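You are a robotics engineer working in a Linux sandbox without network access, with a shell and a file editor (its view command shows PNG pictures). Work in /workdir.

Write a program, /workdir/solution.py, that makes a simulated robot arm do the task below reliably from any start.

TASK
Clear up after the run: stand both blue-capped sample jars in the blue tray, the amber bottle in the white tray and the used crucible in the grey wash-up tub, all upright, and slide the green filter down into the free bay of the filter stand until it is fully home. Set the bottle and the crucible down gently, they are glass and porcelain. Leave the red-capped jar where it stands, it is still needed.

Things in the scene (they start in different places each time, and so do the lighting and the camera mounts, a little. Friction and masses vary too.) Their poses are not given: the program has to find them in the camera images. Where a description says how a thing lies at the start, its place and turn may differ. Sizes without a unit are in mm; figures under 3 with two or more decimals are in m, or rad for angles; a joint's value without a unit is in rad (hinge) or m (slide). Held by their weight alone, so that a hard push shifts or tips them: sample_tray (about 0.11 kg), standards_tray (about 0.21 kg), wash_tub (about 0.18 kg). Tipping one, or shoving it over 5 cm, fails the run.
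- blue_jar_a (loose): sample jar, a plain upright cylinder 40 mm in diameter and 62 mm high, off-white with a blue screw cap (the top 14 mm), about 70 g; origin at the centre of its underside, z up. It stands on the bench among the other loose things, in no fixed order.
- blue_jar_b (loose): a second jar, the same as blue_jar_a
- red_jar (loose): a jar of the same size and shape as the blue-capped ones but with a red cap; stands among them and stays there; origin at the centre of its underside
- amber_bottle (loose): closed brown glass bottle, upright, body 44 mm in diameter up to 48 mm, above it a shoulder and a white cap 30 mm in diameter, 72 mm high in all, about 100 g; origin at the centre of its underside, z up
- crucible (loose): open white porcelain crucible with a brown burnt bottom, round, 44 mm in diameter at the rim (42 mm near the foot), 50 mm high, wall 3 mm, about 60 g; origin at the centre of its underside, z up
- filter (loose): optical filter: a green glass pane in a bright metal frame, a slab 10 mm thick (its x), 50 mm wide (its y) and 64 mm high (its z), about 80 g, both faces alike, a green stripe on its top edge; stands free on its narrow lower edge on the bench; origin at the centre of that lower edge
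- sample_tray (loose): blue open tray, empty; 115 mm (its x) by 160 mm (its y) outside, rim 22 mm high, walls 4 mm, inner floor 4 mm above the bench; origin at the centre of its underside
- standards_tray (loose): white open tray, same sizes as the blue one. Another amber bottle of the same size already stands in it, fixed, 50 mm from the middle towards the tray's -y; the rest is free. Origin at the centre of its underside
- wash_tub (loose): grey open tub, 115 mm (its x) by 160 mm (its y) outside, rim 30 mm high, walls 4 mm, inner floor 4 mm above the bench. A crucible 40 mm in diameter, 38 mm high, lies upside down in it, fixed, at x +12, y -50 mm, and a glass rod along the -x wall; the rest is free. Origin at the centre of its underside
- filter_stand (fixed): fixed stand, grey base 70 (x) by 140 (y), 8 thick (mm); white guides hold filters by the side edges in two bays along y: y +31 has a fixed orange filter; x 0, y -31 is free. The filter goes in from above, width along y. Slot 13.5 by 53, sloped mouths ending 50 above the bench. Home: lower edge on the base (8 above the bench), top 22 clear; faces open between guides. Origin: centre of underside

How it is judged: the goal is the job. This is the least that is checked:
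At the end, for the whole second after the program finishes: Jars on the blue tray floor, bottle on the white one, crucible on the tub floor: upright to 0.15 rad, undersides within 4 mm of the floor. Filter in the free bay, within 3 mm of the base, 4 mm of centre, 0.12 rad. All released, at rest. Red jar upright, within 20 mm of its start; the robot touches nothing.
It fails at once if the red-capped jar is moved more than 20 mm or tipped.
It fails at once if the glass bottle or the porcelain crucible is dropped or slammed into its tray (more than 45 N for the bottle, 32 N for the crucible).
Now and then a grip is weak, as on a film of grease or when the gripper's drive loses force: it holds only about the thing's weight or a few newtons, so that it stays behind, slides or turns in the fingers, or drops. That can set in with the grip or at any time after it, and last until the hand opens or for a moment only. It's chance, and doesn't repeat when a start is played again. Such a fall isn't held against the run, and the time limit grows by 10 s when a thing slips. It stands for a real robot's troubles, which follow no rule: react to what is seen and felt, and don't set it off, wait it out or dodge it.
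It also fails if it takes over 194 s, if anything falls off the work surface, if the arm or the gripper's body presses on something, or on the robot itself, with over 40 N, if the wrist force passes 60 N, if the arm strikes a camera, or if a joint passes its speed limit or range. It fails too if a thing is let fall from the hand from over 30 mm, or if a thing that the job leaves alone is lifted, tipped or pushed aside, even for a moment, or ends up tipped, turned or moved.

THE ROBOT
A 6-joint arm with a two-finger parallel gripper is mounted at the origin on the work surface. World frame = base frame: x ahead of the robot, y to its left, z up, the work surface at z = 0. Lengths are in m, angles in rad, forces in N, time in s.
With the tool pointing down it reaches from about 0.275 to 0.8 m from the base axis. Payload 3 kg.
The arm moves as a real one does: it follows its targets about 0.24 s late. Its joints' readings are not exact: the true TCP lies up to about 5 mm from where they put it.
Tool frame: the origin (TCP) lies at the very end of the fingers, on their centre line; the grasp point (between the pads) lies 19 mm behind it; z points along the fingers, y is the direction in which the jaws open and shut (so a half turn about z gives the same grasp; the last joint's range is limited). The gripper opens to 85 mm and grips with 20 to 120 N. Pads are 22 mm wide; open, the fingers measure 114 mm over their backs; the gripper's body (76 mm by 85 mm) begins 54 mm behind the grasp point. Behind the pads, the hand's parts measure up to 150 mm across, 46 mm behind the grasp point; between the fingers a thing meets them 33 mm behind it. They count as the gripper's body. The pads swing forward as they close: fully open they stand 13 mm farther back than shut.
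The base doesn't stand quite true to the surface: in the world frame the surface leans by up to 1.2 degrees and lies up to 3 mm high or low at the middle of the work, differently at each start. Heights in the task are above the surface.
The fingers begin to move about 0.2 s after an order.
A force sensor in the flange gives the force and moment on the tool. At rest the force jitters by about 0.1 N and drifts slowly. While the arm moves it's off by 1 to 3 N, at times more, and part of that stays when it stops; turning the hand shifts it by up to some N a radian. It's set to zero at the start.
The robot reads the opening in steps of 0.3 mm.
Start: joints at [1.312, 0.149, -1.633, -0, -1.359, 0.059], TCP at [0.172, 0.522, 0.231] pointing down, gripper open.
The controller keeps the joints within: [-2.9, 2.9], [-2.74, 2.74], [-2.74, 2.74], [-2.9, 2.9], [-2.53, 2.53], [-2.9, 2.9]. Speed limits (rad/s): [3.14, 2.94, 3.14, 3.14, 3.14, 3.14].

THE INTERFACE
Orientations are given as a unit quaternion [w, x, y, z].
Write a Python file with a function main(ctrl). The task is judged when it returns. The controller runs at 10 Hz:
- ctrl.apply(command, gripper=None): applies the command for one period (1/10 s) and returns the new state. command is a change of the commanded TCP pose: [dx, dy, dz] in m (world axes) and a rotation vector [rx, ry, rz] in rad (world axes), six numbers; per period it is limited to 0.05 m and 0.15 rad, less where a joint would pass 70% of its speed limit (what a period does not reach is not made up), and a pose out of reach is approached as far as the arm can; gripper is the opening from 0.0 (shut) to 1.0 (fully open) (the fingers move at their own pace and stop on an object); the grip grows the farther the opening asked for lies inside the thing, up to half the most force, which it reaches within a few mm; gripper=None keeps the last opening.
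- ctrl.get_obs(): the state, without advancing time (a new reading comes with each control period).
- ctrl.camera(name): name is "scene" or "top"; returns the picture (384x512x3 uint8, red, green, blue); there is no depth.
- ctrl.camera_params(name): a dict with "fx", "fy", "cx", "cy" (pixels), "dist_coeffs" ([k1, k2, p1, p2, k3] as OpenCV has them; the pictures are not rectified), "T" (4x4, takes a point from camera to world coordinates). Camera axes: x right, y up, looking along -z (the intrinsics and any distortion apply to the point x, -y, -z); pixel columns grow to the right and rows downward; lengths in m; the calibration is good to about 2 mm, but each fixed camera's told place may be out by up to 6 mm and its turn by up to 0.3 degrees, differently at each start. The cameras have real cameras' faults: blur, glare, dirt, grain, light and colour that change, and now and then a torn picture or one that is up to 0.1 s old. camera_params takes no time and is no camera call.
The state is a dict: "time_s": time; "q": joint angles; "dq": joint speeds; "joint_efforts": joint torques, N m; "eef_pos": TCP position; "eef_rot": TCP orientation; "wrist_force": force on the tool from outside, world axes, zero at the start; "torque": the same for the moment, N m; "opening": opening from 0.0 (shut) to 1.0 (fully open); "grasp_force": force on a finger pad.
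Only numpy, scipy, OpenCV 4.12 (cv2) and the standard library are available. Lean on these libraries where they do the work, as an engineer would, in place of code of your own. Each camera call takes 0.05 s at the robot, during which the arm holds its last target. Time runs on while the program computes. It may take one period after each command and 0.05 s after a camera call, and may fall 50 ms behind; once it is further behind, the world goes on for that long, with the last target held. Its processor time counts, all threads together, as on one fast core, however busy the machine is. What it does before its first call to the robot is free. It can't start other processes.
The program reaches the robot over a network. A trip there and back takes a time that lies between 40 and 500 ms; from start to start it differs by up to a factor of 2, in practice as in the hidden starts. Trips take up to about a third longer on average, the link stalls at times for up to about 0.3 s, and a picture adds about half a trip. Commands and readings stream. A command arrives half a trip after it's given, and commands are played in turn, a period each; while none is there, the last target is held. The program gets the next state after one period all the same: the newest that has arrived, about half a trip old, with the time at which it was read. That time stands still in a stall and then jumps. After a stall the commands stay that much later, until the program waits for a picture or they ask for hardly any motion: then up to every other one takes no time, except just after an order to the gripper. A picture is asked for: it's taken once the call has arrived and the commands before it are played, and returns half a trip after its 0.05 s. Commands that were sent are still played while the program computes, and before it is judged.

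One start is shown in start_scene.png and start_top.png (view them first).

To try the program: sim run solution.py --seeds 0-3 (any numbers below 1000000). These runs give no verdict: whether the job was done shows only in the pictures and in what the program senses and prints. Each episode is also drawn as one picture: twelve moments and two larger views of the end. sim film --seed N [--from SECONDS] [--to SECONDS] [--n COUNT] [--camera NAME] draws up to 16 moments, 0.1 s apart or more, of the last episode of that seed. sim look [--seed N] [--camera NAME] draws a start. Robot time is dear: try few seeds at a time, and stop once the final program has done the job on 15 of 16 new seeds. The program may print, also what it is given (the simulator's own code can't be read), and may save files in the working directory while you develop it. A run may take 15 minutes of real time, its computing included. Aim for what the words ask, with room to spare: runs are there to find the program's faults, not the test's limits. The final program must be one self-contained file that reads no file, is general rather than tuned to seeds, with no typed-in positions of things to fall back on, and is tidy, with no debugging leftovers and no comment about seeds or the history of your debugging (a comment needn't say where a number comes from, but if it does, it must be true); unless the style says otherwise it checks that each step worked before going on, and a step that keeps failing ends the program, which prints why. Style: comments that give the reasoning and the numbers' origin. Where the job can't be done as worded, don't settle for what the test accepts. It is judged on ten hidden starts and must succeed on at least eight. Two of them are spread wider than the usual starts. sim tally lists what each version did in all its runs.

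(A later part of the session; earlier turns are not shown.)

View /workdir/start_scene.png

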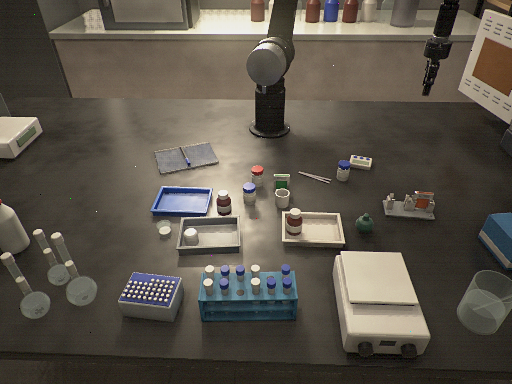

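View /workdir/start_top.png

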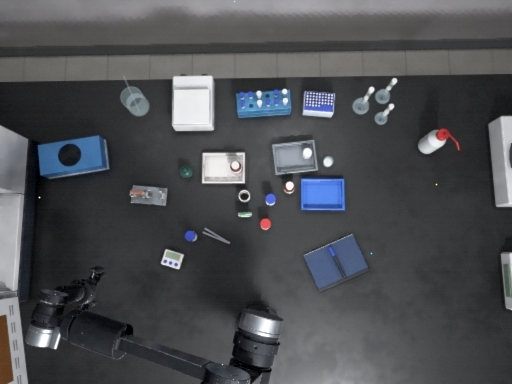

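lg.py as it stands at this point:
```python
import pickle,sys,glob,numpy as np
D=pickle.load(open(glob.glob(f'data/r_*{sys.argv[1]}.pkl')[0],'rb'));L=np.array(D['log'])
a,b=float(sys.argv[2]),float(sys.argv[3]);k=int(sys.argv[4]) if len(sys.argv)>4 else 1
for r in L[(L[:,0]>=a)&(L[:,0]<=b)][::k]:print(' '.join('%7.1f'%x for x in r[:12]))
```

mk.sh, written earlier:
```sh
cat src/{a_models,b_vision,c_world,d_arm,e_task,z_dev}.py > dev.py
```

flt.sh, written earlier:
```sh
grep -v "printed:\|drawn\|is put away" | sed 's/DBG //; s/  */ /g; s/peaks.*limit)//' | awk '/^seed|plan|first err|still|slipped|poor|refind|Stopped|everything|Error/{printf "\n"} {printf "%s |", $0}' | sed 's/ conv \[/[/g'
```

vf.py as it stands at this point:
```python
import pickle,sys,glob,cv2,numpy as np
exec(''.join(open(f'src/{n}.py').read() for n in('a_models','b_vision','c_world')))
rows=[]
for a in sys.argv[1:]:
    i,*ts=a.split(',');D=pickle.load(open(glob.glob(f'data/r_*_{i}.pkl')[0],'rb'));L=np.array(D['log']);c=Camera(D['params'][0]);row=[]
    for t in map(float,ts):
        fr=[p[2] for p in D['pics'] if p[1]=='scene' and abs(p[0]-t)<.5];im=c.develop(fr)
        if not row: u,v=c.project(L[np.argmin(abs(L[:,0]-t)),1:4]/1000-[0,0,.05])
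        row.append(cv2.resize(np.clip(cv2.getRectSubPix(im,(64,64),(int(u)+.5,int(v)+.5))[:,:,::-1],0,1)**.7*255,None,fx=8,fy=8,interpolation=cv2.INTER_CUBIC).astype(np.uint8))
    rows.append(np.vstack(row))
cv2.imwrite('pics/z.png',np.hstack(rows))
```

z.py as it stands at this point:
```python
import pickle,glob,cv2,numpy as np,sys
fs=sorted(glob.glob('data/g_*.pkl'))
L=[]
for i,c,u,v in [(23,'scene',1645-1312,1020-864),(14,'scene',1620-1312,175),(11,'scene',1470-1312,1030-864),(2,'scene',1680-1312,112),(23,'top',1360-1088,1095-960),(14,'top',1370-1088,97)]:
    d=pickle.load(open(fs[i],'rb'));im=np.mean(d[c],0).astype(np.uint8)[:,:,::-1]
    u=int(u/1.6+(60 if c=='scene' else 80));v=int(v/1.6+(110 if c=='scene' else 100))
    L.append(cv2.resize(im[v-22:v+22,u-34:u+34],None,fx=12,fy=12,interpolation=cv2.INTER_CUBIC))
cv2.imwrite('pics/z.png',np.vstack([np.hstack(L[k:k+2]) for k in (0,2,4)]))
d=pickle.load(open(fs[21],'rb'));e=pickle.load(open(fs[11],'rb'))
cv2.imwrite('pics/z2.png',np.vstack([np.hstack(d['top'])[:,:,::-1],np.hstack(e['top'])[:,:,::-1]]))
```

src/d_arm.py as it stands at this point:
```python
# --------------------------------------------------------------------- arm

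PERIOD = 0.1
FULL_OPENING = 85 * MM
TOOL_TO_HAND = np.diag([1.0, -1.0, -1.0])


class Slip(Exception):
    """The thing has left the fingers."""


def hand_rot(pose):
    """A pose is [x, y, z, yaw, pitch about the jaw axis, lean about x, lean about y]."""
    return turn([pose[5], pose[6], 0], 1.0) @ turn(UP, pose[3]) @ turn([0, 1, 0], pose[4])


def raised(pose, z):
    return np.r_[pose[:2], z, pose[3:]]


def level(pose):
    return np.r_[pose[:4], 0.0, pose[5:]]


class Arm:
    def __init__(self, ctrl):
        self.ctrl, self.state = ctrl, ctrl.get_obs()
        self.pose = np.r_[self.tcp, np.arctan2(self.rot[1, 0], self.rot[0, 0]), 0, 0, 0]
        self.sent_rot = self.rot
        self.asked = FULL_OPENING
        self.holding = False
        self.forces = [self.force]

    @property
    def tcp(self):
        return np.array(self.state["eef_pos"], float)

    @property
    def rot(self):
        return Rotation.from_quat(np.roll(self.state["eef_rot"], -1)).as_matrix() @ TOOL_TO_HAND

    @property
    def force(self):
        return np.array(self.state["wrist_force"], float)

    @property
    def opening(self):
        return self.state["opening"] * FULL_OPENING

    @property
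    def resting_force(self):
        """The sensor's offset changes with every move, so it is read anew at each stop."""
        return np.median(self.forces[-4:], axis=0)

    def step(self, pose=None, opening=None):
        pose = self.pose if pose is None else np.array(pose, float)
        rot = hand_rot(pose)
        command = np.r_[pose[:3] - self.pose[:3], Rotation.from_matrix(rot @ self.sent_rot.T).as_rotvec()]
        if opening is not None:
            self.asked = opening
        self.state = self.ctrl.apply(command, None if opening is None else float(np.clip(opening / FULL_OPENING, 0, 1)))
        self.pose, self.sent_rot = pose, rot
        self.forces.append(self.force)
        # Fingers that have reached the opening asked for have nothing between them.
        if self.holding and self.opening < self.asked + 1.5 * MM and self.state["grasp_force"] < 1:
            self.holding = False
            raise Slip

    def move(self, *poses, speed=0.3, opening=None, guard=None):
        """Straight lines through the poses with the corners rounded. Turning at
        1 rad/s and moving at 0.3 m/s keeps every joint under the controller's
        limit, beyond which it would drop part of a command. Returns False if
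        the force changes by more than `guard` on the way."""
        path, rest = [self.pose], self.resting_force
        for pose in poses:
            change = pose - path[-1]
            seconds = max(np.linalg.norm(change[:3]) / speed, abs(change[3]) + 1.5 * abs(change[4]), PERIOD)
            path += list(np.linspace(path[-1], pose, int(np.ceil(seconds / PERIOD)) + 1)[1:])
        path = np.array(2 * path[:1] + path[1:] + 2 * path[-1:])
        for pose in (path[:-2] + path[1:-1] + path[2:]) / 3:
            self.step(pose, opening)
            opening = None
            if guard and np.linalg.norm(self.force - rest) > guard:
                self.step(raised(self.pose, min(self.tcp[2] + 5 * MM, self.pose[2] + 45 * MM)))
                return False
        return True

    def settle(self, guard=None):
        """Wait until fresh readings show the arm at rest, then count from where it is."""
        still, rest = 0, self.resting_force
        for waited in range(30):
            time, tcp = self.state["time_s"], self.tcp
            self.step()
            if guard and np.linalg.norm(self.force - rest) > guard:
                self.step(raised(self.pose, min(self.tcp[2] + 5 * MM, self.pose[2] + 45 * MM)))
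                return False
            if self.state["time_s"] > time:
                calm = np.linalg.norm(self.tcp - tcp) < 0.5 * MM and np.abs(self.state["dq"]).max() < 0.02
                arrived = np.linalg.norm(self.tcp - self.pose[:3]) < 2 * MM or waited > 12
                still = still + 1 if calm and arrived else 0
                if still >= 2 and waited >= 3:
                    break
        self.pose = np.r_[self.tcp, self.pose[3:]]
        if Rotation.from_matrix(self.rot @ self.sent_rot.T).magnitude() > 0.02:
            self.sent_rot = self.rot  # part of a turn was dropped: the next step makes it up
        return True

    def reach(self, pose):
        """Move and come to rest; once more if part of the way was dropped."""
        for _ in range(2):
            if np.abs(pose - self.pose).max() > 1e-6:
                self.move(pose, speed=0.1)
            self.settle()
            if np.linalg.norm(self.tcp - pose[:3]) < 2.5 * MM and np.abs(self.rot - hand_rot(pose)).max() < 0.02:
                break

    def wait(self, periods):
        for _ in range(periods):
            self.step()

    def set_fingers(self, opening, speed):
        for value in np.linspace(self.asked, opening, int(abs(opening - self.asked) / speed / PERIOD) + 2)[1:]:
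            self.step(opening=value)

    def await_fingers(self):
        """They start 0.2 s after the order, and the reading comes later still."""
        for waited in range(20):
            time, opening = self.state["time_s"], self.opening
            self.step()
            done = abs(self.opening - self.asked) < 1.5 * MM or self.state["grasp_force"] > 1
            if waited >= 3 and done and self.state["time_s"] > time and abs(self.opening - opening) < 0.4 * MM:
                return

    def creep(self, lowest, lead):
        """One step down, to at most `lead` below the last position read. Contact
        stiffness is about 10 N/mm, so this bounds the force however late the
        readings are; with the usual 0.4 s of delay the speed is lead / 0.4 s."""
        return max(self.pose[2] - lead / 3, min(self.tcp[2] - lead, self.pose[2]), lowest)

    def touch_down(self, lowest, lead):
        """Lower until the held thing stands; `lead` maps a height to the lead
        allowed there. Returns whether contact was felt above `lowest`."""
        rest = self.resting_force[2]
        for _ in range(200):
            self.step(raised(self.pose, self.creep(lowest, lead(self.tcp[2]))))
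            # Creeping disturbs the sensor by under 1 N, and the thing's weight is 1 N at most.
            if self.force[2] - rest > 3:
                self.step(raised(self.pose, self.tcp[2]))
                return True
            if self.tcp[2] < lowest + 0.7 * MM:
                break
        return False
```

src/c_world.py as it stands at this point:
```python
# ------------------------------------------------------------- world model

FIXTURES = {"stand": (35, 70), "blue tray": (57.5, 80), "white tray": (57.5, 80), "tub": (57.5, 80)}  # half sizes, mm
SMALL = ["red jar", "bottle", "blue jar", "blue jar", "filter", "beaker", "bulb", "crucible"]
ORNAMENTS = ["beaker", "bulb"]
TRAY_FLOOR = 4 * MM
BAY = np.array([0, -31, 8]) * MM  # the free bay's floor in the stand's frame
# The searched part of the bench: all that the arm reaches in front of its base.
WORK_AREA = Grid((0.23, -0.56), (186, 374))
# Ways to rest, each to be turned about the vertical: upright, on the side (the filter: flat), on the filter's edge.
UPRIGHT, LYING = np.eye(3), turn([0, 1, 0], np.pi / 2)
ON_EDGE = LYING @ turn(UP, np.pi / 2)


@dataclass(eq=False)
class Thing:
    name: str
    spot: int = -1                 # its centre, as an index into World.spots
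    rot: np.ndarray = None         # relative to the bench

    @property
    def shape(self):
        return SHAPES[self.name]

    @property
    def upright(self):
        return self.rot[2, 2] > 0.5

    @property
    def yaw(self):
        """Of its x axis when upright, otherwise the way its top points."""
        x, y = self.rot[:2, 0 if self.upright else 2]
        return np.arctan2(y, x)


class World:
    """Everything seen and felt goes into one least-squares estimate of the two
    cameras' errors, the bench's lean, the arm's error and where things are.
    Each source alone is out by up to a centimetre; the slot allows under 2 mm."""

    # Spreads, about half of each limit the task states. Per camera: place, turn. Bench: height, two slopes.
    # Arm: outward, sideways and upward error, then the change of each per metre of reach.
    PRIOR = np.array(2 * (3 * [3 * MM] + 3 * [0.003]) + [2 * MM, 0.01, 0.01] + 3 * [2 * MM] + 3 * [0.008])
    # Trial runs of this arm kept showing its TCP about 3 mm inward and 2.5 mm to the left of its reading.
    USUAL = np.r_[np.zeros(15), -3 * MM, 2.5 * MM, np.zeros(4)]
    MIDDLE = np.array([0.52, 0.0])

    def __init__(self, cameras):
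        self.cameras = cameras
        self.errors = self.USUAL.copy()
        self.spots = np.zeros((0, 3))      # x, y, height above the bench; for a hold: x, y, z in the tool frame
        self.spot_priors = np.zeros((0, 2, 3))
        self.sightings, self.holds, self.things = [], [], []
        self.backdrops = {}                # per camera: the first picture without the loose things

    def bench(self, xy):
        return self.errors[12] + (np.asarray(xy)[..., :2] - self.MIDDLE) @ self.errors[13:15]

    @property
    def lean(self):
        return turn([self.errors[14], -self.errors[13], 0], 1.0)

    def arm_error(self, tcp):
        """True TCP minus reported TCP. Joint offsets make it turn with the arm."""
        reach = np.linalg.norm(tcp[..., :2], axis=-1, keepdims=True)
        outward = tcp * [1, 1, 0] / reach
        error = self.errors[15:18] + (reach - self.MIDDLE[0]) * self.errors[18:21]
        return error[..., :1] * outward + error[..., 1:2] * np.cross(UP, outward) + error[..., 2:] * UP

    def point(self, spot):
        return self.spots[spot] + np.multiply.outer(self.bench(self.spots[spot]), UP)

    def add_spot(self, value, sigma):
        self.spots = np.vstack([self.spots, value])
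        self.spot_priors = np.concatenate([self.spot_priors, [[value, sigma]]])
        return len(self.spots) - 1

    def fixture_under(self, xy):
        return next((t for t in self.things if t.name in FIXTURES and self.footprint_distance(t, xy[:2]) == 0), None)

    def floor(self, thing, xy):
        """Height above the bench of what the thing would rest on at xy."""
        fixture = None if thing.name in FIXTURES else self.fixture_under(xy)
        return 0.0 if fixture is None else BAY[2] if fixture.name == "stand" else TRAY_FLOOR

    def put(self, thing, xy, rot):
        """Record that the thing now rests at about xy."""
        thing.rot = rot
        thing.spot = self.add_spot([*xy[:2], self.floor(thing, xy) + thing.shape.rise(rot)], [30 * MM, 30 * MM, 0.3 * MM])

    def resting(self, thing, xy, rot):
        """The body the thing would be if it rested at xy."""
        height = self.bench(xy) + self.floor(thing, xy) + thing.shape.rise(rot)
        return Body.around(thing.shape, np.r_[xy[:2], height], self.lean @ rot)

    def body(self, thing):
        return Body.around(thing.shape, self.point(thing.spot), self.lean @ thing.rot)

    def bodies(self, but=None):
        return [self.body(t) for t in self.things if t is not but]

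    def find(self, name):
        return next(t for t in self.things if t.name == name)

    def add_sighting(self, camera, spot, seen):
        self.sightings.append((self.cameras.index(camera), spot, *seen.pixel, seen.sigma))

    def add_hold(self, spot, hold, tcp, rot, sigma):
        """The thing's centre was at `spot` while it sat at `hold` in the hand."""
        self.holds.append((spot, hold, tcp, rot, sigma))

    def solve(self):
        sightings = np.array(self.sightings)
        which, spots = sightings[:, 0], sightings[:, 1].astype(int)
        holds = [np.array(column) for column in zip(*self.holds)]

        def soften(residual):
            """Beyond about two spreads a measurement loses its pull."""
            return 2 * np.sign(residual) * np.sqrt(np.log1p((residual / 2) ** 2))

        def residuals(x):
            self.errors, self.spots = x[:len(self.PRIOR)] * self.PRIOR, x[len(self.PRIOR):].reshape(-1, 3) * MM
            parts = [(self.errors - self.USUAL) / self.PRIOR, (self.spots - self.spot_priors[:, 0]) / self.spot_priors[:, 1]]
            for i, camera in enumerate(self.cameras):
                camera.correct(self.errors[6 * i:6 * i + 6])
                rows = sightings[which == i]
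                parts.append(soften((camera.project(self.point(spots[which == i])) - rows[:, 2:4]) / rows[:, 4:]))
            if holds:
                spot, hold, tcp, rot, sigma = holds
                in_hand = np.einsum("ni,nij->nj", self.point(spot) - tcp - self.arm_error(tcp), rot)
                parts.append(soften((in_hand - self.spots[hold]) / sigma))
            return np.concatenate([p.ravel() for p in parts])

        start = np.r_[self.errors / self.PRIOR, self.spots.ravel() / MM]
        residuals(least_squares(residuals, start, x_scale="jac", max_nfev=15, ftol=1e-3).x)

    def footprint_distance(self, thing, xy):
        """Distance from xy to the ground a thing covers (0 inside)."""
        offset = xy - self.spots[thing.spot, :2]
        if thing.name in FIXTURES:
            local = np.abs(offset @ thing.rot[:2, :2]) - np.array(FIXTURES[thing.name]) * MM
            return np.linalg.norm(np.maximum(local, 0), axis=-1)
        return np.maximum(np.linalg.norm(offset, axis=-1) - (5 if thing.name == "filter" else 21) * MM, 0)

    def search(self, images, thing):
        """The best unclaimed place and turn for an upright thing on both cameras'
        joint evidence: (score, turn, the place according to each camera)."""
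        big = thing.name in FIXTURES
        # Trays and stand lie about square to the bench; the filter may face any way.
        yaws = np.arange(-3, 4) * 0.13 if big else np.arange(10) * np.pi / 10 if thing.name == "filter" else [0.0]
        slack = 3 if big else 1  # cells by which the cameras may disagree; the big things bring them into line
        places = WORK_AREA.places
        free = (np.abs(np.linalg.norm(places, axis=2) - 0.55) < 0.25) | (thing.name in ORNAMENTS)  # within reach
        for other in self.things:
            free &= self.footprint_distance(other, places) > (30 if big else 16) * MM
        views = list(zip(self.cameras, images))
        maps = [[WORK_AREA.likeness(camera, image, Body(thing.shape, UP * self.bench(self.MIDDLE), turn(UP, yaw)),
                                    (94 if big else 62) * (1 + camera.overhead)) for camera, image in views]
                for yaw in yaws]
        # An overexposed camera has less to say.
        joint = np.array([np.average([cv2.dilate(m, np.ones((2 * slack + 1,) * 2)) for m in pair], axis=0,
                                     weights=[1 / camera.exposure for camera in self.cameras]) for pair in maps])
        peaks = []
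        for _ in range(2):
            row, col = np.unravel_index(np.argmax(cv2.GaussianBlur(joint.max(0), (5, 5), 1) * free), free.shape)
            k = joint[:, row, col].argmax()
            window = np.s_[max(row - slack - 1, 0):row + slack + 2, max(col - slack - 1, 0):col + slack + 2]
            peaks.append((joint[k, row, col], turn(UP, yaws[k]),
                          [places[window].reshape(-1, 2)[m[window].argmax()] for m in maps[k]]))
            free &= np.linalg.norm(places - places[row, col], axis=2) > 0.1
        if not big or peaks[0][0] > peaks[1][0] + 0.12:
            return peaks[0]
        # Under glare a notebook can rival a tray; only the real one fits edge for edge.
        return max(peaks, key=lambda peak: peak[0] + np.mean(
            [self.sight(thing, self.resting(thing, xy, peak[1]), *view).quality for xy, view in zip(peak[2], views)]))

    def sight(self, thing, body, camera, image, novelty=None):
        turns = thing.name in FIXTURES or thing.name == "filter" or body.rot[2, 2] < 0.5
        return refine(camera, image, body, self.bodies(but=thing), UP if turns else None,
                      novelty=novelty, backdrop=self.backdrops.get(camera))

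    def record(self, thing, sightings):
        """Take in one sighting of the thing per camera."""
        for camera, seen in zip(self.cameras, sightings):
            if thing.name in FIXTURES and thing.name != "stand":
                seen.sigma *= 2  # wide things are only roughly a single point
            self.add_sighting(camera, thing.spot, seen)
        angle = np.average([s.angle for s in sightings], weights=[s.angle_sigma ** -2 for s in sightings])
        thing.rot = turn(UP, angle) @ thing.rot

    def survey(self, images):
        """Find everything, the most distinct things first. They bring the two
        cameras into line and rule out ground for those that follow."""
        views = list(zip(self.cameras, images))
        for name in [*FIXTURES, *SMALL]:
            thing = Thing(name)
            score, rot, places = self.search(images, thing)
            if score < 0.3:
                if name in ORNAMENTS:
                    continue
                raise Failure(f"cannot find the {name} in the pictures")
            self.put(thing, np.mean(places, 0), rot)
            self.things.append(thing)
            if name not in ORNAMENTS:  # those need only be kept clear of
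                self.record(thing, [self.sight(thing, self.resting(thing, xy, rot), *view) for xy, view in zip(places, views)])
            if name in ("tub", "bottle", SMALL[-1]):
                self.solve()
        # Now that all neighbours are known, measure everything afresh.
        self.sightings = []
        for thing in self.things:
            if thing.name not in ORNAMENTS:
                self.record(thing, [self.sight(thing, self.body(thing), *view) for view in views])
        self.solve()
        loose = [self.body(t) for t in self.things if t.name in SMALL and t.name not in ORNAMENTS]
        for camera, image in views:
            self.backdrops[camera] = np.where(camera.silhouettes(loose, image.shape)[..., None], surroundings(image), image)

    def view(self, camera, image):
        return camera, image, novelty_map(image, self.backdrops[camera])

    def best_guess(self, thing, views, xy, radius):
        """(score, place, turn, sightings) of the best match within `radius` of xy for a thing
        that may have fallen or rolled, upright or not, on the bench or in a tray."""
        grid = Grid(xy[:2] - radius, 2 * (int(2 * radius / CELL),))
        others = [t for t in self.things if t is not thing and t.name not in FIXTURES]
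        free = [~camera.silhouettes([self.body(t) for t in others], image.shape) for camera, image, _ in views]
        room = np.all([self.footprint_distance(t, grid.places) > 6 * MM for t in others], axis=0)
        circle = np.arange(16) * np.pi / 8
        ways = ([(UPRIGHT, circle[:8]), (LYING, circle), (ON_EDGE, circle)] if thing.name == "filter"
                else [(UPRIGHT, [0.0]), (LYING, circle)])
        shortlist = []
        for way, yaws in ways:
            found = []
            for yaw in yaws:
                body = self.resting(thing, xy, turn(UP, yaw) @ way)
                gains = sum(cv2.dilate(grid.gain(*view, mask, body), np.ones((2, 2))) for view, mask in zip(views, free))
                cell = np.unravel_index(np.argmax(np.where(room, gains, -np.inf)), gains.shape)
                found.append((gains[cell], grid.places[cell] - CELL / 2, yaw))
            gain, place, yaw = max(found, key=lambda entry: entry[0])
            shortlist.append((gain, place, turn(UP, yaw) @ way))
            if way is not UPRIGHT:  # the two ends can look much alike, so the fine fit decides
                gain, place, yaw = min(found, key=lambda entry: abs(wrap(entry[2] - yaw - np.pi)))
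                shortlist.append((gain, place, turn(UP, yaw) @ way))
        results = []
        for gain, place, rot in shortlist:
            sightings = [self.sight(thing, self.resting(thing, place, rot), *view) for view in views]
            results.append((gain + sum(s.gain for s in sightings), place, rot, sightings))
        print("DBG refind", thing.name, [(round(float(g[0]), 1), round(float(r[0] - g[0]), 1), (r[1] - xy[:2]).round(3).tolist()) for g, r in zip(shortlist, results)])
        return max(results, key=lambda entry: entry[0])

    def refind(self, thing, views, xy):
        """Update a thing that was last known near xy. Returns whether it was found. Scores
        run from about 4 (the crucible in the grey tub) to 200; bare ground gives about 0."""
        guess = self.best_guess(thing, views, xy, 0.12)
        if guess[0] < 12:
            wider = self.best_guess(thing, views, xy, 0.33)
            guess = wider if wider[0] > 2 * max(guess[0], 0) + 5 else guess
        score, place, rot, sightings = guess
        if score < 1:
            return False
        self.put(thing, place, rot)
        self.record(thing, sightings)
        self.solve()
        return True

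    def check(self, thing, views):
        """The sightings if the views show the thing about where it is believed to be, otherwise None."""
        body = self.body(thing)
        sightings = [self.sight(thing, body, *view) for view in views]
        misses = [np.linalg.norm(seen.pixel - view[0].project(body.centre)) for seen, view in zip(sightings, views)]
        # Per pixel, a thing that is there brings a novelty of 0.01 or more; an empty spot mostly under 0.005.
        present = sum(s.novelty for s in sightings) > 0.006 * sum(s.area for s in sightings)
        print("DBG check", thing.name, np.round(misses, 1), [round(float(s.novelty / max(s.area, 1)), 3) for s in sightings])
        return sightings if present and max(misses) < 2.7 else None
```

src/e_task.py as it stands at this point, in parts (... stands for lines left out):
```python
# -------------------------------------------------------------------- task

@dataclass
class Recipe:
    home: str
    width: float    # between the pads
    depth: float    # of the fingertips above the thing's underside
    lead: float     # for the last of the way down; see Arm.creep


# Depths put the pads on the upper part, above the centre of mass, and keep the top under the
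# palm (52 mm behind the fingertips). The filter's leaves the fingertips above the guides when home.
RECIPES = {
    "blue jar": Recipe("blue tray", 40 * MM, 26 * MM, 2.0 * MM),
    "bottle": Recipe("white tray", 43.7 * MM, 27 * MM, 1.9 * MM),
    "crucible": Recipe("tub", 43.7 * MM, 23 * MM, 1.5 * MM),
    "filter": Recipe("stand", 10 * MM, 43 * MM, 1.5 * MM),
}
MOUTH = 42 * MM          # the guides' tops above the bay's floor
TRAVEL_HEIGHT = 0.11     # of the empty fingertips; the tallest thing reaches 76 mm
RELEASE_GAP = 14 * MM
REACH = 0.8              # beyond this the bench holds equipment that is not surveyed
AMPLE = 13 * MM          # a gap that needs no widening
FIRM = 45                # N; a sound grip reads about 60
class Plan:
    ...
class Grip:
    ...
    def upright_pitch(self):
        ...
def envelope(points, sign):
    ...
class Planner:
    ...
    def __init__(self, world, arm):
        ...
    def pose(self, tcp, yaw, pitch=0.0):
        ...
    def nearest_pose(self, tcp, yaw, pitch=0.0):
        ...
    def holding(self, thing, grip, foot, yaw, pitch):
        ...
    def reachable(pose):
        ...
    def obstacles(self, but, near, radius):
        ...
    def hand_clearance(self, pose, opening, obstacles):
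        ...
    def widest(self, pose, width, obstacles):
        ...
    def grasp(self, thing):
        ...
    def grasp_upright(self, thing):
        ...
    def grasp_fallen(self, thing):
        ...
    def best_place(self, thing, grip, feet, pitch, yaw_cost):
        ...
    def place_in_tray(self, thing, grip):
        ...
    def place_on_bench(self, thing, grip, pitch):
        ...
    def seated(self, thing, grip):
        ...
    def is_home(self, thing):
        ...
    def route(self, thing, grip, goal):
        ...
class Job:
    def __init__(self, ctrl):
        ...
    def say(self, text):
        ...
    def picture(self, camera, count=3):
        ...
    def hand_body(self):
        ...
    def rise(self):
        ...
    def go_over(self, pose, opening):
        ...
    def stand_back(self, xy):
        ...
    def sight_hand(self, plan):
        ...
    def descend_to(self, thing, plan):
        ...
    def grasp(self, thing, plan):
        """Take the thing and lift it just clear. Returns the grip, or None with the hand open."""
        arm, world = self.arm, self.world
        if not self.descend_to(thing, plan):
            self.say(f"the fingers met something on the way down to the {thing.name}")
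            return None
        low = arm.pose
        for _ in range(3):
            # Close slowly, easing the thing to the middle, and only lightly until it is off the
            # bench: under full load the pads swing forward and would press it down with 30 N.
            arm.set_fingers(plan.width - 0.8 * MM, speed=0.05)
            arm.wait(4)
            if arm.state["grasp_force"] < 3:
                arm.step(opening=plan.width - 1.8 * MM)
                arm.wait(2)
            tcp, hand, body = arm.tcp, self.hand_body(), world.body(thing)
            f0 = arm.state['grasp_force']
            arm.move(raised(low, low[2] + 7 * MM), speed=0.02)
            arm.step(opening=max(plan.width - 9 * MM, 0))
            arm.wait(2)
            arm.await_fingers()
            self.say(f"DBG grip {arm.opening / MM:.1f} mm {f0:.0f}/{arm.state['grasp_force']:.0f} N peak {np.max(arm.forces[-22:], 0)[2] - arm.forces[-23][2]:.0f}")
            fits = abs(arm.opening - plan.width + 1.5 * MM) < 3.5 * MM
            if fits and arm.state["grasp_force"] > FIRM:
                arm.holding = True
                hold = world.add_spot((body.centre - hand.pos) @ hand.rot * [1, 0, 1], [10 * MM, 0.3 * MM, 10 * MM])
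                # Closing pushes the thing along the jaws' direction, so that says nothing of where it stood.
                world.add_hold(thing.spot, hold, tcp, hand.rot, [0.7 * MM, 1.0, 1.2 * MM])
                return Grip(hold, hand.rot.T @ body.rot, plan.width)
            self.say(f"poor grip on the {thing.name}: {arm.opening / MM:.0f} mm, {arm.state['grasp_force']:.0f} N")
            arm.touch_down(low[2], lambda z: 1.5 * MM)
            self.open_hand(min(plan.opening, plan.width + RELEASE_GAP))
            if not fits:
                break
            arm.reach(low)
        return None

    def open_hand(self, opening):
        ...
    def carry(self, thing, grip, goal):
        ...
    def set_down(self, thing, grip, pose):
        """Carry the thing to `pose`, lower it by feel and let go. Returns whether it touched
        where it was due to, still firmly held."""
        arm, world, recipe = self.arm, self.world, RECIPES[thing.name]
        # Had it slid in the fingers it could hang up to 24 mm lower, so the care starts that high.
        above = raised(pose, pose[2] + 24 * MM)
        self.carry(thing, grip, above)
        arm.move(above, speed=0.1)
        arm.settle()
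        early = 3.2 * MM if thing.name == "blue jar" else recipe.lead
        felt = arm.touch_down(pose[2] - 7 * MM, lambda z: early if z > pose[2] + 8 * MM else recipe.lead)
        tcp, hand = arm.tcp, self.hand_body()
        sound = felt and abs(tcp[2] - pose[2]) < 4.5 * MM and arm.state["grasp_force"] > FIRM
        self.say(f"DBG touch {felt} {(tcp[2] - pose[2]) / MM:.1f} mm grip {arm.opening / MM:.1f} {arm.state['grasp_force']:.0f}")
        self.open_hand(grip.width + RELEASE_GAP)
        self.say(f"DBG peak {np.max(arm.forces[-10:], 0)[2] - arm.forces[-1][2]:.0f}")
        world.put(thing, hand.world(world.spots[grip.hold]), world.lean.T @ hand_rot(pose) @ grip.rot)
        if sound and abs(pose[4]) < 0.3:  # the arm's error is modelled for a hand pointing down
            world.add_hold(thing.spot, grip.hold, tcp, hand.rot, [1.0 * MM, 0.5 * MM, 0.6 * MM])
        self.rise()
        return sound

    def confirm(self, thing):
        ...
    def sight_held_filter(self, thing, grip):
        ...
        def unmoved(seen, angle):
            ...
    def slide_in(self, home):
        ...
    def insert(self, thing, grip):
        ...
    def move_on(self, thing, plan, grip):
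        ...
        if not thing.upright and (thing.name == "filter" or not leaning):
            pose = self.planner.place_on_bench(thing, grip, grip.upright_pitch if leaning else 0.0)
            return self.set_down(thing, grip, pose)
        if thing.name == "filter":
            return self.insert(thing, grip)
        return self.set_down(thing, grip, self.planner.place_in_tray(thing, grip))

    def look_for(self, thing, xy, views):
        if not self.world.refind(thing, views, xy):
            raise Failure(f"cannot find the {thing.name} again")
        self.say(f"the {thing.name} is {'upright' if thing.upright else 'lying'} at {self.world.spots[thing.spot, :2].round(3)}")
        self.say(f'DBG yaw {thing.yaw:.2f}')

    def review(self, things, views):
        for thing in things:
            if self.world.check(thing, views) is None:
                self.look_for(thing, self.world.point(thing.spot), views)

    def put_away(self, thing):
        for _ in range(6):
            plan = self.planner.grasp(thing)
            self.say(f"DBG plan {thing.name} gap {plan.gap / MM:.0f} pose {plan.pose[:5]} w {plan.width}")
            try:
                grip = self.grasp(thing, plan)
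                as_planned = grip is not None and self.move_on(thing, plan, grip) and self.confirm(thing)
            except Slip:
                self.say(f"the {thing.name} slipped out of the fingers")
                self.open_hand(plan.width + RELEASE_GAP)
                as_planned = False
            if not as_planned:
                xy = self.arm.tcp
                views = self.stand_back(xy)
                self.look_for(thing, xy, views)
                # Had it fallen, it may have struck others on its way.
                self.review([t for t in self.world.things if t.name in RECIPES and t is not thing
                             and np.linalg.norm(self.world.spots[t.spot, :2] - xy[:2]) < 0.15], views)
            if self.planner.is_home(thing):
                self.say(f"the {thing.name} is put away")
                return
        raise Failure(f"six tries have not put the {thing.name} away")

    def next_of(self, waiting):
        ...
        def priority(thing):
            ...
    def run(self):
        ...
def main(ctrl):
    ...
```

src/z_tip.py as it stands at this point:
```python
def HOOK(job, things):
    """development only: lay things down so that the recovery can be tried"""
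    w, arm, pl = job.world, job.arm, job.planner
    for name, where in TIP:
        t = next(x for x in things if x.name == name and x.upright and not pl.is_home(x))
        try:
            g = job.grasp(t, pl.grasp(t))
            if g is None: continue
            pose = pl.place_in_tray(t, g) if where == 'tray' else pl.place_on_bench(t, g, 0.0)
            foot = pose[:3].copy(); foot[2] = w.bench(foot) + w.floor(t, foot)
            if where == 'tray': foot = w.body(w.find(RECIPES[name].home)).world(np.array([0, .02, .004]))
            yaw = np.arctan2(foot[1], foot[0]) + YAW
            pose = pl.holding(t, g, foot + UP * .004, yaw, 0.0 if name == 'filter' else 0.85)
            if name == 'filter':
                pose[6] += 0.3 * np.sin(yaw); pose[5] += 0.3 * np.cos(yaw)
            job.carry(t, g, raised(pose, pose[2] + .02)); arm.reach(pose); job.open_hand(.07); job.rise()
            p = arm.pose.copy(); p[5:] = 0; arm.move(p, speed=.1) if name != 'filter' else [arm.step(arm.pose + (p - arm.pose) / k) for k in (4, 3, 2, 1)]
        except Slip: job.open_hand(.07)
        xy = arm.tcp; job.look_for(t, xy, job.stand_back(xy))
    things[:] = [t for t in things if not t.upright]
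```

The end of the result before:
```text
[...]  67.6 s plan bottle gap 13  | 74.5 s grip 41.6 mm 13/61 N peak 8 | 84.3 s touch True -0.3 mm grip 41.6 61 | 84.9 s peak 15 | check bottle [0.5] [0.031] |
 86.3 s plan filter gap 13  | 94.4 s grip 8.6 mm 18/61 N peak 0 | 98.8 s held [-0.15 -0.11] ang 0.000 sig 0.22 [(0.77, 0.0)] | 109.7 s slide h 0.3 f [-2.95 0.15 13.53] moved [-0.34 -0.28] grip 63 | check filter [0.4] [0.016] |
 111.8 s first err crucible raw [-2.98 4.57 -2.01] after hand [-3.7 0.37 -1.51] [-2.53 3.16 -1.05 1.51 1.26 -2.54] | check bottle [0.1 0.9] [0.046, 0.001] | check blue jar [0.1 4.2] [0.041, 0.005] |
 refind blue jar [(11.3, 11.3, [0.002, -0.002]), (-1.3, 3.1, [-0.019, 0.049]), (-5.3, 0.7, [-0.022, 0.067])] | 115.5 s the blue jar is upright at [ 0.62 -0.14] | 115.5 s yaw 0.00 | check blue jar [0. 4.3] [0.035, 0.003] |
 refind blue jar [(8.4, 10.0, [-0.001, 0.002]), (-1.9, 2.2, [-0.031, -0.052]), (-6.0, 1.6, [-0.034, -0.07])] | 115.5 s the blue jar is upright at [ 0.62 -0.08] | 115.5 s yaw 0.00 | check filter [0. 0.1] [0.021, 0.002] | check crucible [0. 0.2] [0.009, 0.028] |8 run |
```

```bash
cd /workdir; cat > vend.py <<'E'
# final (or last) pictures of runs, from the program's own camera frames
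import pickle,sys,glob
exec(''.join(open(f'src/{n}.py').read() for n in('a_models','b_vision')))
T=[]
for i in sys.argv[1:]:
    D=pickle.load(open(glob.glob(f'data/r_*_{i}.pkl')[0],'rb'));d=D['dumps'][-1];c=Camera(D['params'][0]);c.correct(d['errors'][:6]);row=[]
    for n,s,r in d['things'][:4]:
        u,v=c.project(d['spots'][s]);row.append(cv2.resize(np.clip(cv2.getRectSubPix(d['images'][0],(76,52),(int(u)+.5,int(v)-3.5))[:,:,::-1],0,1)**.8*255,None,fx=3,fy=3).astype(np.uint8))
    cv2.putText(row[0],i,(3,14),0,.5,(0,255,255),1);T.append(np.hstack(row))
if len(T)%2:T.append(0*T[0])
cv2.imwrite('pics/z.png',np.vstack([np.hstack(T[k:k+2]) for k in range(0,len(T),2)]))
E
python3 vend.py $(grep -h "^ *id " data/o2.txt data/o1.txt | sed 's/.*_//');  python3 lg.py 9271 29.5 31.2; python3 lg.py 52920 107 117 3
```

View /workdir/pics/z.png

```text
   29.5   399.5  -216.5    35.3    -0.4     0.3    -0.2    41.6    60.7     0.0     0.0    -0.4
   29.6   399.5  -216.6    34.9    -0.2     0.6    -0.1    41.6    60.7     0.0     0.0    -0.5
   29.7   399.5  -216.5    34.4     0.2     0.7    -0.3    41.6    60.7     0.0     0.0    -0.4
   29.8   399.5  -216.6    33.9    -0.2     0.5    -0.5    41.6    60.7     0.0     0.0    -0.5
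   29.9   399.5  -216.6    33.5    -0.3    -0.1    -0.5    41.6    60.7     0.0     0.0    -0.5
   30.0   399.5  -216.5    33.0    -0.6     0.3    -0.7    41.6    60.7     0.0     0.0    -0.5
   30.1   399.5  -216.6    32.5    -0.3     0.7    -0.6    41.6    60.7     0.0     0.0    -0.5
   30.2   399.5  -216.5    32.0    -0.1     0.3    -0.7    41.6    60.7     0.0     0.0    -0.4
   30.3   399.5  -216.5    31.6    -0.5     0.3    -1.0    41.6    60.7     0.0     0.0    -0.6
   30.4   399.5  -216.5    31.0    -0.6     0.4    -0.6    41.6    60.7     0.0     0.0    -0.4
   30.5   399.5  -216.5    30.6    -0.6     0.3     0.7    41.6    60.7     0.0     0.0    -0.5
   30.6   399.5  -216.5    30.5    -1.4     0.8    11.8    41.6    61.7     0.0     0.0    -0.5
   30.7   399.6  -216.6    30.5    -3.6     2.5    20.2    41.6    62.4     0.0     0.0     1.8
   30.8   399.6  -216.6    30.4    -3.6     2.8    27.6    41.6    63.0     0.0     0.0     0.0
   30.9   399.6  -216.6    30.4    -3.8     2.8    28.8    41.6    63.1     0.0     0.0     0.0
   31.0   399.6  -216.6    30.4    -3.6     2.9    28.5    41.6    63.1     0.0     0.0     0.0
   31.1   399.6  -216.5    30.0    -0.8     0.7    -0.4    50.0     0.0     0.0     0.0     0.0
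   31.2   399.7  -216.6    30.0    -0.2     0.4     0.1    57.6     0.0     0.0     0.0     0.0
  107.5   694.1    95.4   121.5    -1.1     0.5     0.3     8.6    60.6    -0.1     0.3     0.0
  107.8   694.2    95.4   121.1    -0.8     0.2     0.6     8.6    60.6     0.0     0.0    -5.7
  108.0   693.9    96.5   109.9    -0.8     1.1     0.1     8.6    60.6     0.0     0.0    -1.9
  108.3   693.8    96.4    99.9    -1.0     0.3    -0.4     8.6    60.6     0.0     0.0     0.0
  108.7   693.9    96.5    98.9    -1.2     0.3     0.2     8.6    60.6     0.0     0.0     0.0
  109.0   694.0    96.5    98.5    -1.4    -0.3     0.0     8.6    60.6     0.0     0.0    -0.7
  109.2   693.8    96.9    96.7    -1.6     1.0     0.2     8.6    60.6     0.0     0.0    -0.6
  109.5   693.8    96.9    95.1    -1.0     0.7     0.0     8.6    60.6     0.0     0.0    -0.5
  109.8   693.8    96.8    93.5    -1.1     0.5    -0.4     8.6    60.6     0.0     0.0    -0.5
  110.2   693.8    96.9    91.8    -1.2     0.5     0.3     8.6    60.6     0.0     0.0    -0.6
  110.5   693.9    96.9    90.2    -1.4     0.3    -0.2     8.6    60.6     0.0     0.0    -0.5
  110.8   693.8    96.9    88.5    -0.8     0.4     0.1     8.6    60.6     0.0     0.0    -0.6
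  111.0   693.8    96.9    86.9    -1.3     0.1    -0.2     8.6    60.6     0.0     0.0    -0.6
  111.3   693.8    96.8    85.3    -1.5    -0.3     0.5     8.6    60.6     0.0     0.0    -0.5
  111.7   694.1    96.8    84.1    -1.5    -3.3     4.6     8.6    61.3    -0.0    -0.1    -0.3
  112.0   694.4    96.4    83.5    -1.9    -4.0     9.2     8.6    61.9    -0.0    -0.2     0.0
  112.2   693.6    96.2    81.5    -0.0    -5.9     1.1     8.6    60.7     0.1    -0.3    -0.7
  112.5   693.5    96.1    81.2    -0.4    -6.4     1.0     8.6    60.8     0.0    -0.3    -0.7
  112.8   693.4    96.1    79.1    -0.4    -6.3     1.4     8.6    60.7     0.0    -0.3    -1.1
  113.2   693.6    95.0    76.6    -0.8     0.5     0.4     8.6    60.7     0.0     0.0    -0.9
  113.5   694.0    92.7    74.1    -1.4     2.5     0.5     8.6    60.6     0.0     0.0    -0.8
  113.8   694.0    92.8    71.7    -1.6     3.8     0.8     8.6    60.7    -0.0     0.1    -0.8
  114.0   694.0    92.8    69.2    -1.5     4.3     1.4     8.6    60.7    -0.1     0.3    -0.8
  114.3   694.0    92.7    66.8    -1.7     6.1     1.4     8.6    60.7    -0.0     0.3    -0.8
  114.7   694.0    92.8    64.4    -2.3     7.2     2.2     8.6    60.7    -0.1     0.3    -0.8
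  115.0   694.1    92.8    62.1    -2.7     8.0     2.1     8.6    60.7    -0.1     0.3    -0.8
  115.2   694.0    92.9    59.8    -3.1     9.8     2.8     8.6    60.7    -0.1     0.3    -0.8
  115.5   694.0    92.9    57.5    -3.5    10.8     2.3     8.6    60.8    -0.1     0.3    -0.3
  115.8   693.9    93.0    56.3    -3.8    11.7     2.6     8.6    60.8    -0.1     0.3    -0.4
  116.2   693.9    92.9    54.9    -3.8    12.6     2.8     8.6    60.8    -0.1     0.3    -0.5
  116.5   693.7    93.2    53.3    -2.2     5.9     1.1     8.6    60.8    -0.1     0.3    -0.6
  116.8   693.4    95.5    52.0    -0.8    -1.5     5.6     8.6    61.4     0.0     0.0    -0.6
```

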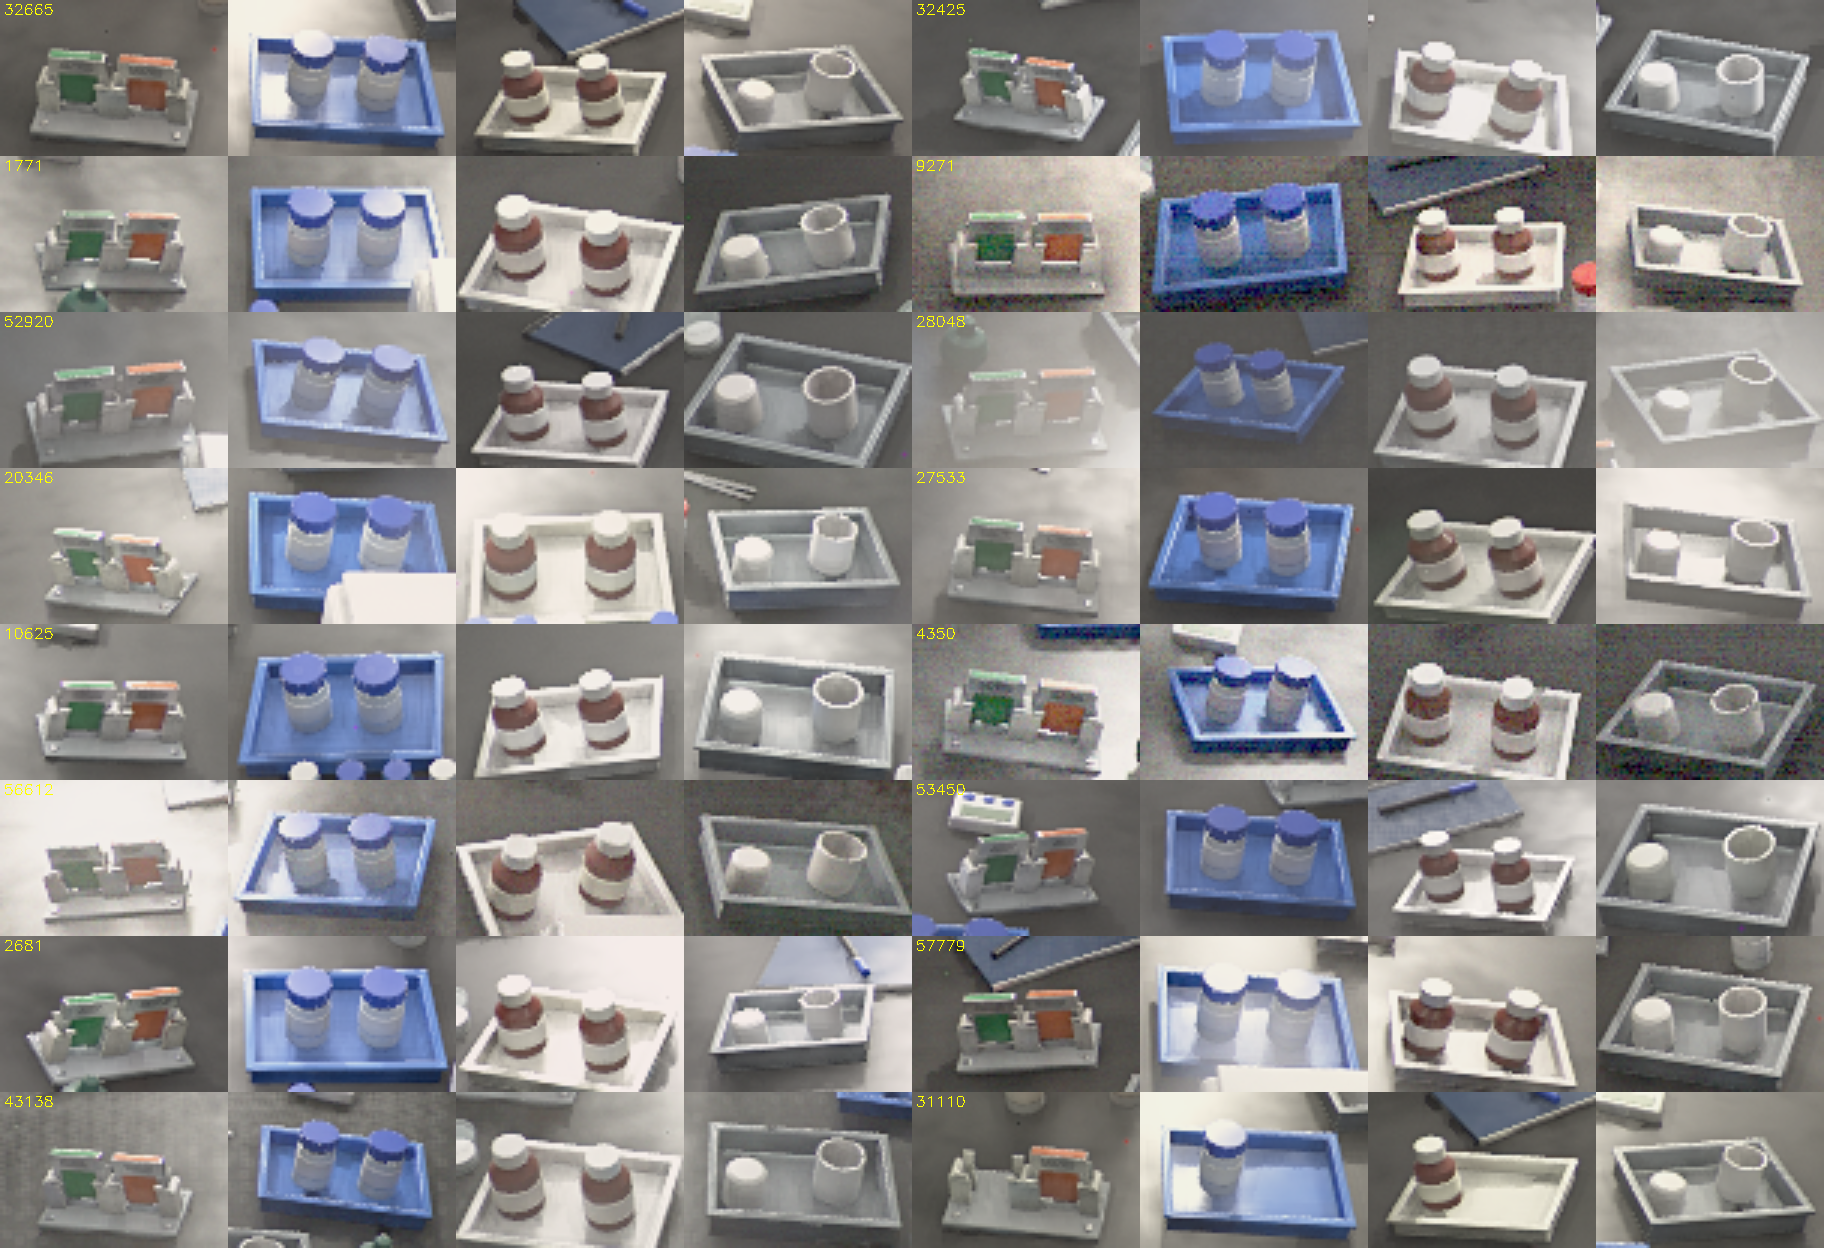

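```bash
cd /workdir; python3 - <<'E'
s=open('src/d_arm.py').read()
s=s.replace("stiffness is about 10 N/mm","stiffness is 10 to 15 N/mm").replace("raise Slip\n","raise Slip(self.tcp)\n").replace('"""The thing has left the fingers."""','"""The thing has left the fingers; the argument is where the TCP was."""')
open('src/d_arm.py','w').write(s)
s=open('src/c_world.py').read()
a=s.index("    def refind(")
s=s[:a]+'''    def refind(self, thing, views, xy, left_there):
        """Update a thing that was last known near xy. Returns whether it was found. Scores run
        from about 4 (the crucible in the grey tub) to 200; bare ground gives about 0, but so can a thing
        under veiling glare. If it was `left_there` and still fits, only a clear rival displaces that belief."""
        fits = left_there and self.misses(thing, views)[1][0] < 1.2
        guess = self.best_guess(thing, views, xy, 0.12)
        if guess[0] < 12:
            wider = self.best_guess(thing, views, xy, 0.33)
            guess = wider if wider[0] > 2 * max(guess[0], 0) + 5 else guess
        score, place, rot, sightings = guess
        if score < (6 if fits else 1):
            return fits
        self.put(thing, place, rot)
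        self.record(thing, sightings)
        self.solve()
        return True

    def misses(self, thing, views):
        """Sightings of the thing, and their distances in pixels from where it is believed to be."""
        body = self.body(thing)
        sightings = [self.sight(thing, body, *view) for view in views]
        return sightings, [np.linalg.norm(s.pixel - view[0].project(body.centre)) for s, view in zip(sightings, views)]

    def check(self, thing, views):
        """The sightings if the views show the thing about where it is believed to be, otherwise None."""
        sightings, misses = self.misses(thing, views)
        # Per pixel, a thing that is there mostly brings a novelty of 0.01 or more, an empty spot under 0.005.
        present = sum(s.novelty for s in sightings) > 0.006 * sum(s.area for s in sightings)
        # A pixel is about 3 mm. The filter's height in its bay shows in the scene camera.
        close = max(misses) < 2.7 and (thing.name != "filter" or misses[0] < 1.3)
        print("DBG check", thing.name, np.round(misses, 1), [round(float(s.novelty / max(s.area, 1)), 3) for s in sightings])
        return sightings if present and close else None


'''
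open('src/c_world.py','w').write(s)
s=open('src/e_task.py').read()
s=s.replace('''    lead: float     # for the last of the way down; see Arm.creep''','''    early_lead: float   # while creeping down (see Arm.creep), where only a thing that has slid can touch
    lead: float         # for the last 8 mm''').replace("    width: float    # between","    width: float        # between").replace("    depth: float    # of","    depth: float        # of")
s=s.replace("26 * MM, 2.0 * MM)","26 * MM, 3.0 * MM, 2.0 * MM)").replace("27 * MM, 1.9 * MM)","27 * MM, 2.1 * MM, 1.7 * MM)").replace("23 * MM, 1.5 * MM)","23 * MM, 1.6 * MM, 1.3 * MM)").replace("43 * MM, 1.5 * MM)","43 * MM, 3.0 * MM, 1.6 * MM)")
s=s.replace("when home.\nRECIPES","when home.\n# At 15 N/mm the leads keep the bottle well under its 45 N and the crucible under its 32 N.\nRECIPES")
s=s.replace('''        early = 3.2 * MM if thing.name == "blue jar" else recipe.lead\n''','').replace("lambda z: early if","lambda z: recipe.early_lead if")
s=s.replace("arm.touch_down(low[2], lambda z: 1.5 * MM)","arm.touch_down(low[2], lambda z: RECIPES[thing.name].early_lead)")
s=s.replace("def look_for(self, thing, xy, views):","def look_for(self, thing, xy, views, left_there):").replace("self.world.refind(thing, views, xy)","self.world.refind(thing, views, xy, left_there)").replace("self.look_for(thing, self.world.point(thing.spot), views)","self.look_for(thing, self.world.point(thing.spot), views, left_there=True)")
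a=s.index("            try:\n                grip = self.grasp");b=s.index("            if self.planner.is_home(thing):\n                self.say(f\"the {thing.name} is put")
s=s[:a]+'''            try:
                grip = self.grasp(thing, plan)
                if not (grip and self.move_on(thing, plan, grip) and self.confirm(thing)):
                    self.recover(thing, self.world.point(thing.spot), left_there=grip is not None)
            except Slip as slip:
                self.say(f"the {thing.name} slipped out of the fingers")
                self.open_hand(plan.width + RELEASE_GAP)
                tcp, stand = slip.args[0], self.world.find("stand")
                bay = self.world.body(stand).world(BAY)
                over_bay = thing.name == "filter" and np.linalg.norm((tcp - bay)[:2]) < 15 * MM
                if over_bay:  # it has probably dropped into place
                    self.world.put(thing, bay, stand.rot)
                self.recover(thing, tcp, left_there=over_bay)
'''+s[b:]
s=s.replace('''    def put_away(''','''    def recover(self, thing, xy, left_there):
        """Something did not go as planned: see where the thing is now, and whether it struck others."""
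        views = self.stand_back(xy)
        if left_there:
            self.review([thing], views)
        else:
            self.look_for(thing, xy, views, left_there)
        self.review([t for t in self.world.things if t.name in RECIPES and t is not thing
                     and np.linalg.norm(self.world.spots[t.spot, :2] - xy[:2]) < 0.15], views)

    def put_away(''')
open('src/e_task.py','w').write(s)
E
sed -i 's/job.look_for(t, xy, job.stand_back(xy))/job.look_for(t, xy, job.stand_back(xy), False)/' src/z_tip.py
cat > src/z_drop.py <<'E'
# development only: let go once, low over the bench, while the thing is being lifted
_oc = Job.carry; _done = set()
def _carry(self, thing, grip, goal):
    if thing.name in DROP and thing.name not in _done:
        _done.add(thing.name); arm = self.arm; ask = arm.asked
        arm.move(raised(arm.pose, arm.pose[2] + .008), speed=.05)
        for k in range(4): self.ctrl.apply(np.zeros(6), .8)
        for k in range(8): self.ctrl.apply(np.array([0, 0, .008, 0, 0, 0]), .8); arm.pose[2] += .008
        self.ctrl.apply(np.zeros(6), ask / .085)
    _oc(self, thing, grip, goal)
Job.carry = _carry
E
bash mk.sh; (cat dev.py src/z_tip.py; echo "TIP=[('crucible','tray'),('bottle','bench')];YAW=0.5") > tip.py;  (cat dev.py src/z_drop.py; echo "DROP=['bottle','filter']") > drop.py; (sim run tip.py --seeds 20-21; sim run drop.py --seeds 16) > data/o3.txt;  bash flt.sh < data/o3.txt
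```

```text

seed 20: stopped at 34.93 s: the arm or the gripper's body pressed on something with over 40 N (arm upper on table_c0) (34.93 s, 6.35 s of it while the program computed) | : {'wrist_N': 11.34, 'joint_speed': 0.54} | id 215585_28775 | 11.1 s hand [-0.39 0.19] q 0.60 | 18.9 s grip 41.4 mm 0/61 N peak 8 |
seed 21: stopped at 35.14 s: the arm or the gripper's body pressed on something with over 40 N (arm upper on table_c0) (35.14 s, 6.4 s of it while the program computed) | : {'wrist_N': 13.95, 'joint_speed': 0.55} | id 215585_2059 | 10.9 s hand [ 0.39 -0.05] q 0.56 | 18.4 s grip 42.1 mm 20/61 N peak 14 |2 run |
seed 16: ran (164.46 s, 8.23 s of it while the program computed) | : {'wrist_N': 17.0, 'joint_speed': 0.41} | id 215619_62448 | 11.1 s hand [-0.15 0.54] q 0.58 |
 11.1 s plan blue jar gap 13 pose [0.43 0.04 0.03 1.31 0. ] w 0.04 | 18.8 s grip 38.3 mm 11/60 N peak 9 | 29.3 s touch True -2.9 mm grip 39.1 22 | 29.9 s peak 2 | check blue jar [0.6 1.2] [0.03, 0.04] |
 35.6 s plan bottle gap 13 pose [0.59 0.02 0.03 1.83 0. ] w 0.0437 | 44.7 s grip 41.6 mm 14/61 N peak 8 |
 46.9 s the bottle slipped out of the fingers |
 refind bottle [(41.5, 29.7, [-0.007, 0.002]), (11.6, 22.8, [-0.022, 0.002]), (9.2, 22.0, [-0.022, 0.002])] | 51.8 s the bottle is upright at [0.58 0.02] | 51.8 s yaw 0.00 |
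 51.8 s plan bottle gap 13 pose [0.58 0.02 0.03 1.83 0. ] w 0.0437 | 61.0 s grip 41.6 mm 14/61 N peak 7 | 69.8 s touch True 1.3 mm grip 41.6 61 | 70.5 s peak 13 | check bottle [1.9] [0.039] |
 71.8 s plan blue jar gap 13 pose [ 0.51 -0.23 0.03 1.31 0. ] w 0.04 | 78.8 s grip 38.3 mm 11/60 N peak 5 | 87.4 s touch True 0.5 mm grip 38.3 61 | 88.0 s peak 17 | check blue jar [0.5] [0.023] |
 89.4 s plan crucible gap 13 pose [ 0.43 -0.27 0.03 1.31 0. ] w 0.0437 | 96.0 s grip 42.4 mm 22/61 N peak 16 | 110.4 s touch True -1.0 mm grip 42.4 61 | 111.0 s peak 10 | check crucible [1.3] [0.006] | check crucible [1.3 0.9] [0.005, 0.032] |
 117.8 s plan filter gap 13 pose [ 0.45 -0.09 0.05 -0.76 -0. ] w 0.01 | 125.8 s grip 8.6 mm 18/61 N peak 0 |
 128.2 s the filter slipped out of the fingers |
 refind filter [(9.2, 7.3, [-0.005, 0.002]), (-16.2, -5.4, [0.116, -0.016]), (-22.1, 0.5, [-0.011, 0.002]), (-2.0, 0.2, [-0.025, 0.005]), (-4.9, -1.7, [0.116, -0.019])] | 131.6 s the filter is upright at [ 0.45 -0.09] | 131.6 s yaw 0.81 |
 131.6 s plan filter gap 13 pose [ 0.45 -0.09 0.05 -0.76 -0. ] w 0.01 | 140.6 s grip 8.6 mm 19/61 N peak 2 | 145.7 s held [ 0.5 -0.43] ang 0.010 sig 0.28 [(0.52, 0.01)] | 155.8 s slide h 1.4 f [-0.68 -0.09 6.11] moved [-0.27 0.76] grip 63 | check filter [0.2] [0.006] |
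 157.8 s first err blue jar raw [-1.94 -0.64 -2.49] after hand [-3.29 0.5 -1.27] [-3.01 2.8 -1.11 -5.51 4.07 3.91] | check bottle [0.1 0.5] [0.041, 0.024] | check blue jar [0.1 0.5] [0.032, 0.042] | check blue jar [0. 0.5] [0.02, 0.035] | check filter [0. 0.7] [0.006, 0.015] | check crucible [1. 0.8] [0.005, 0.032] |1 run |
```

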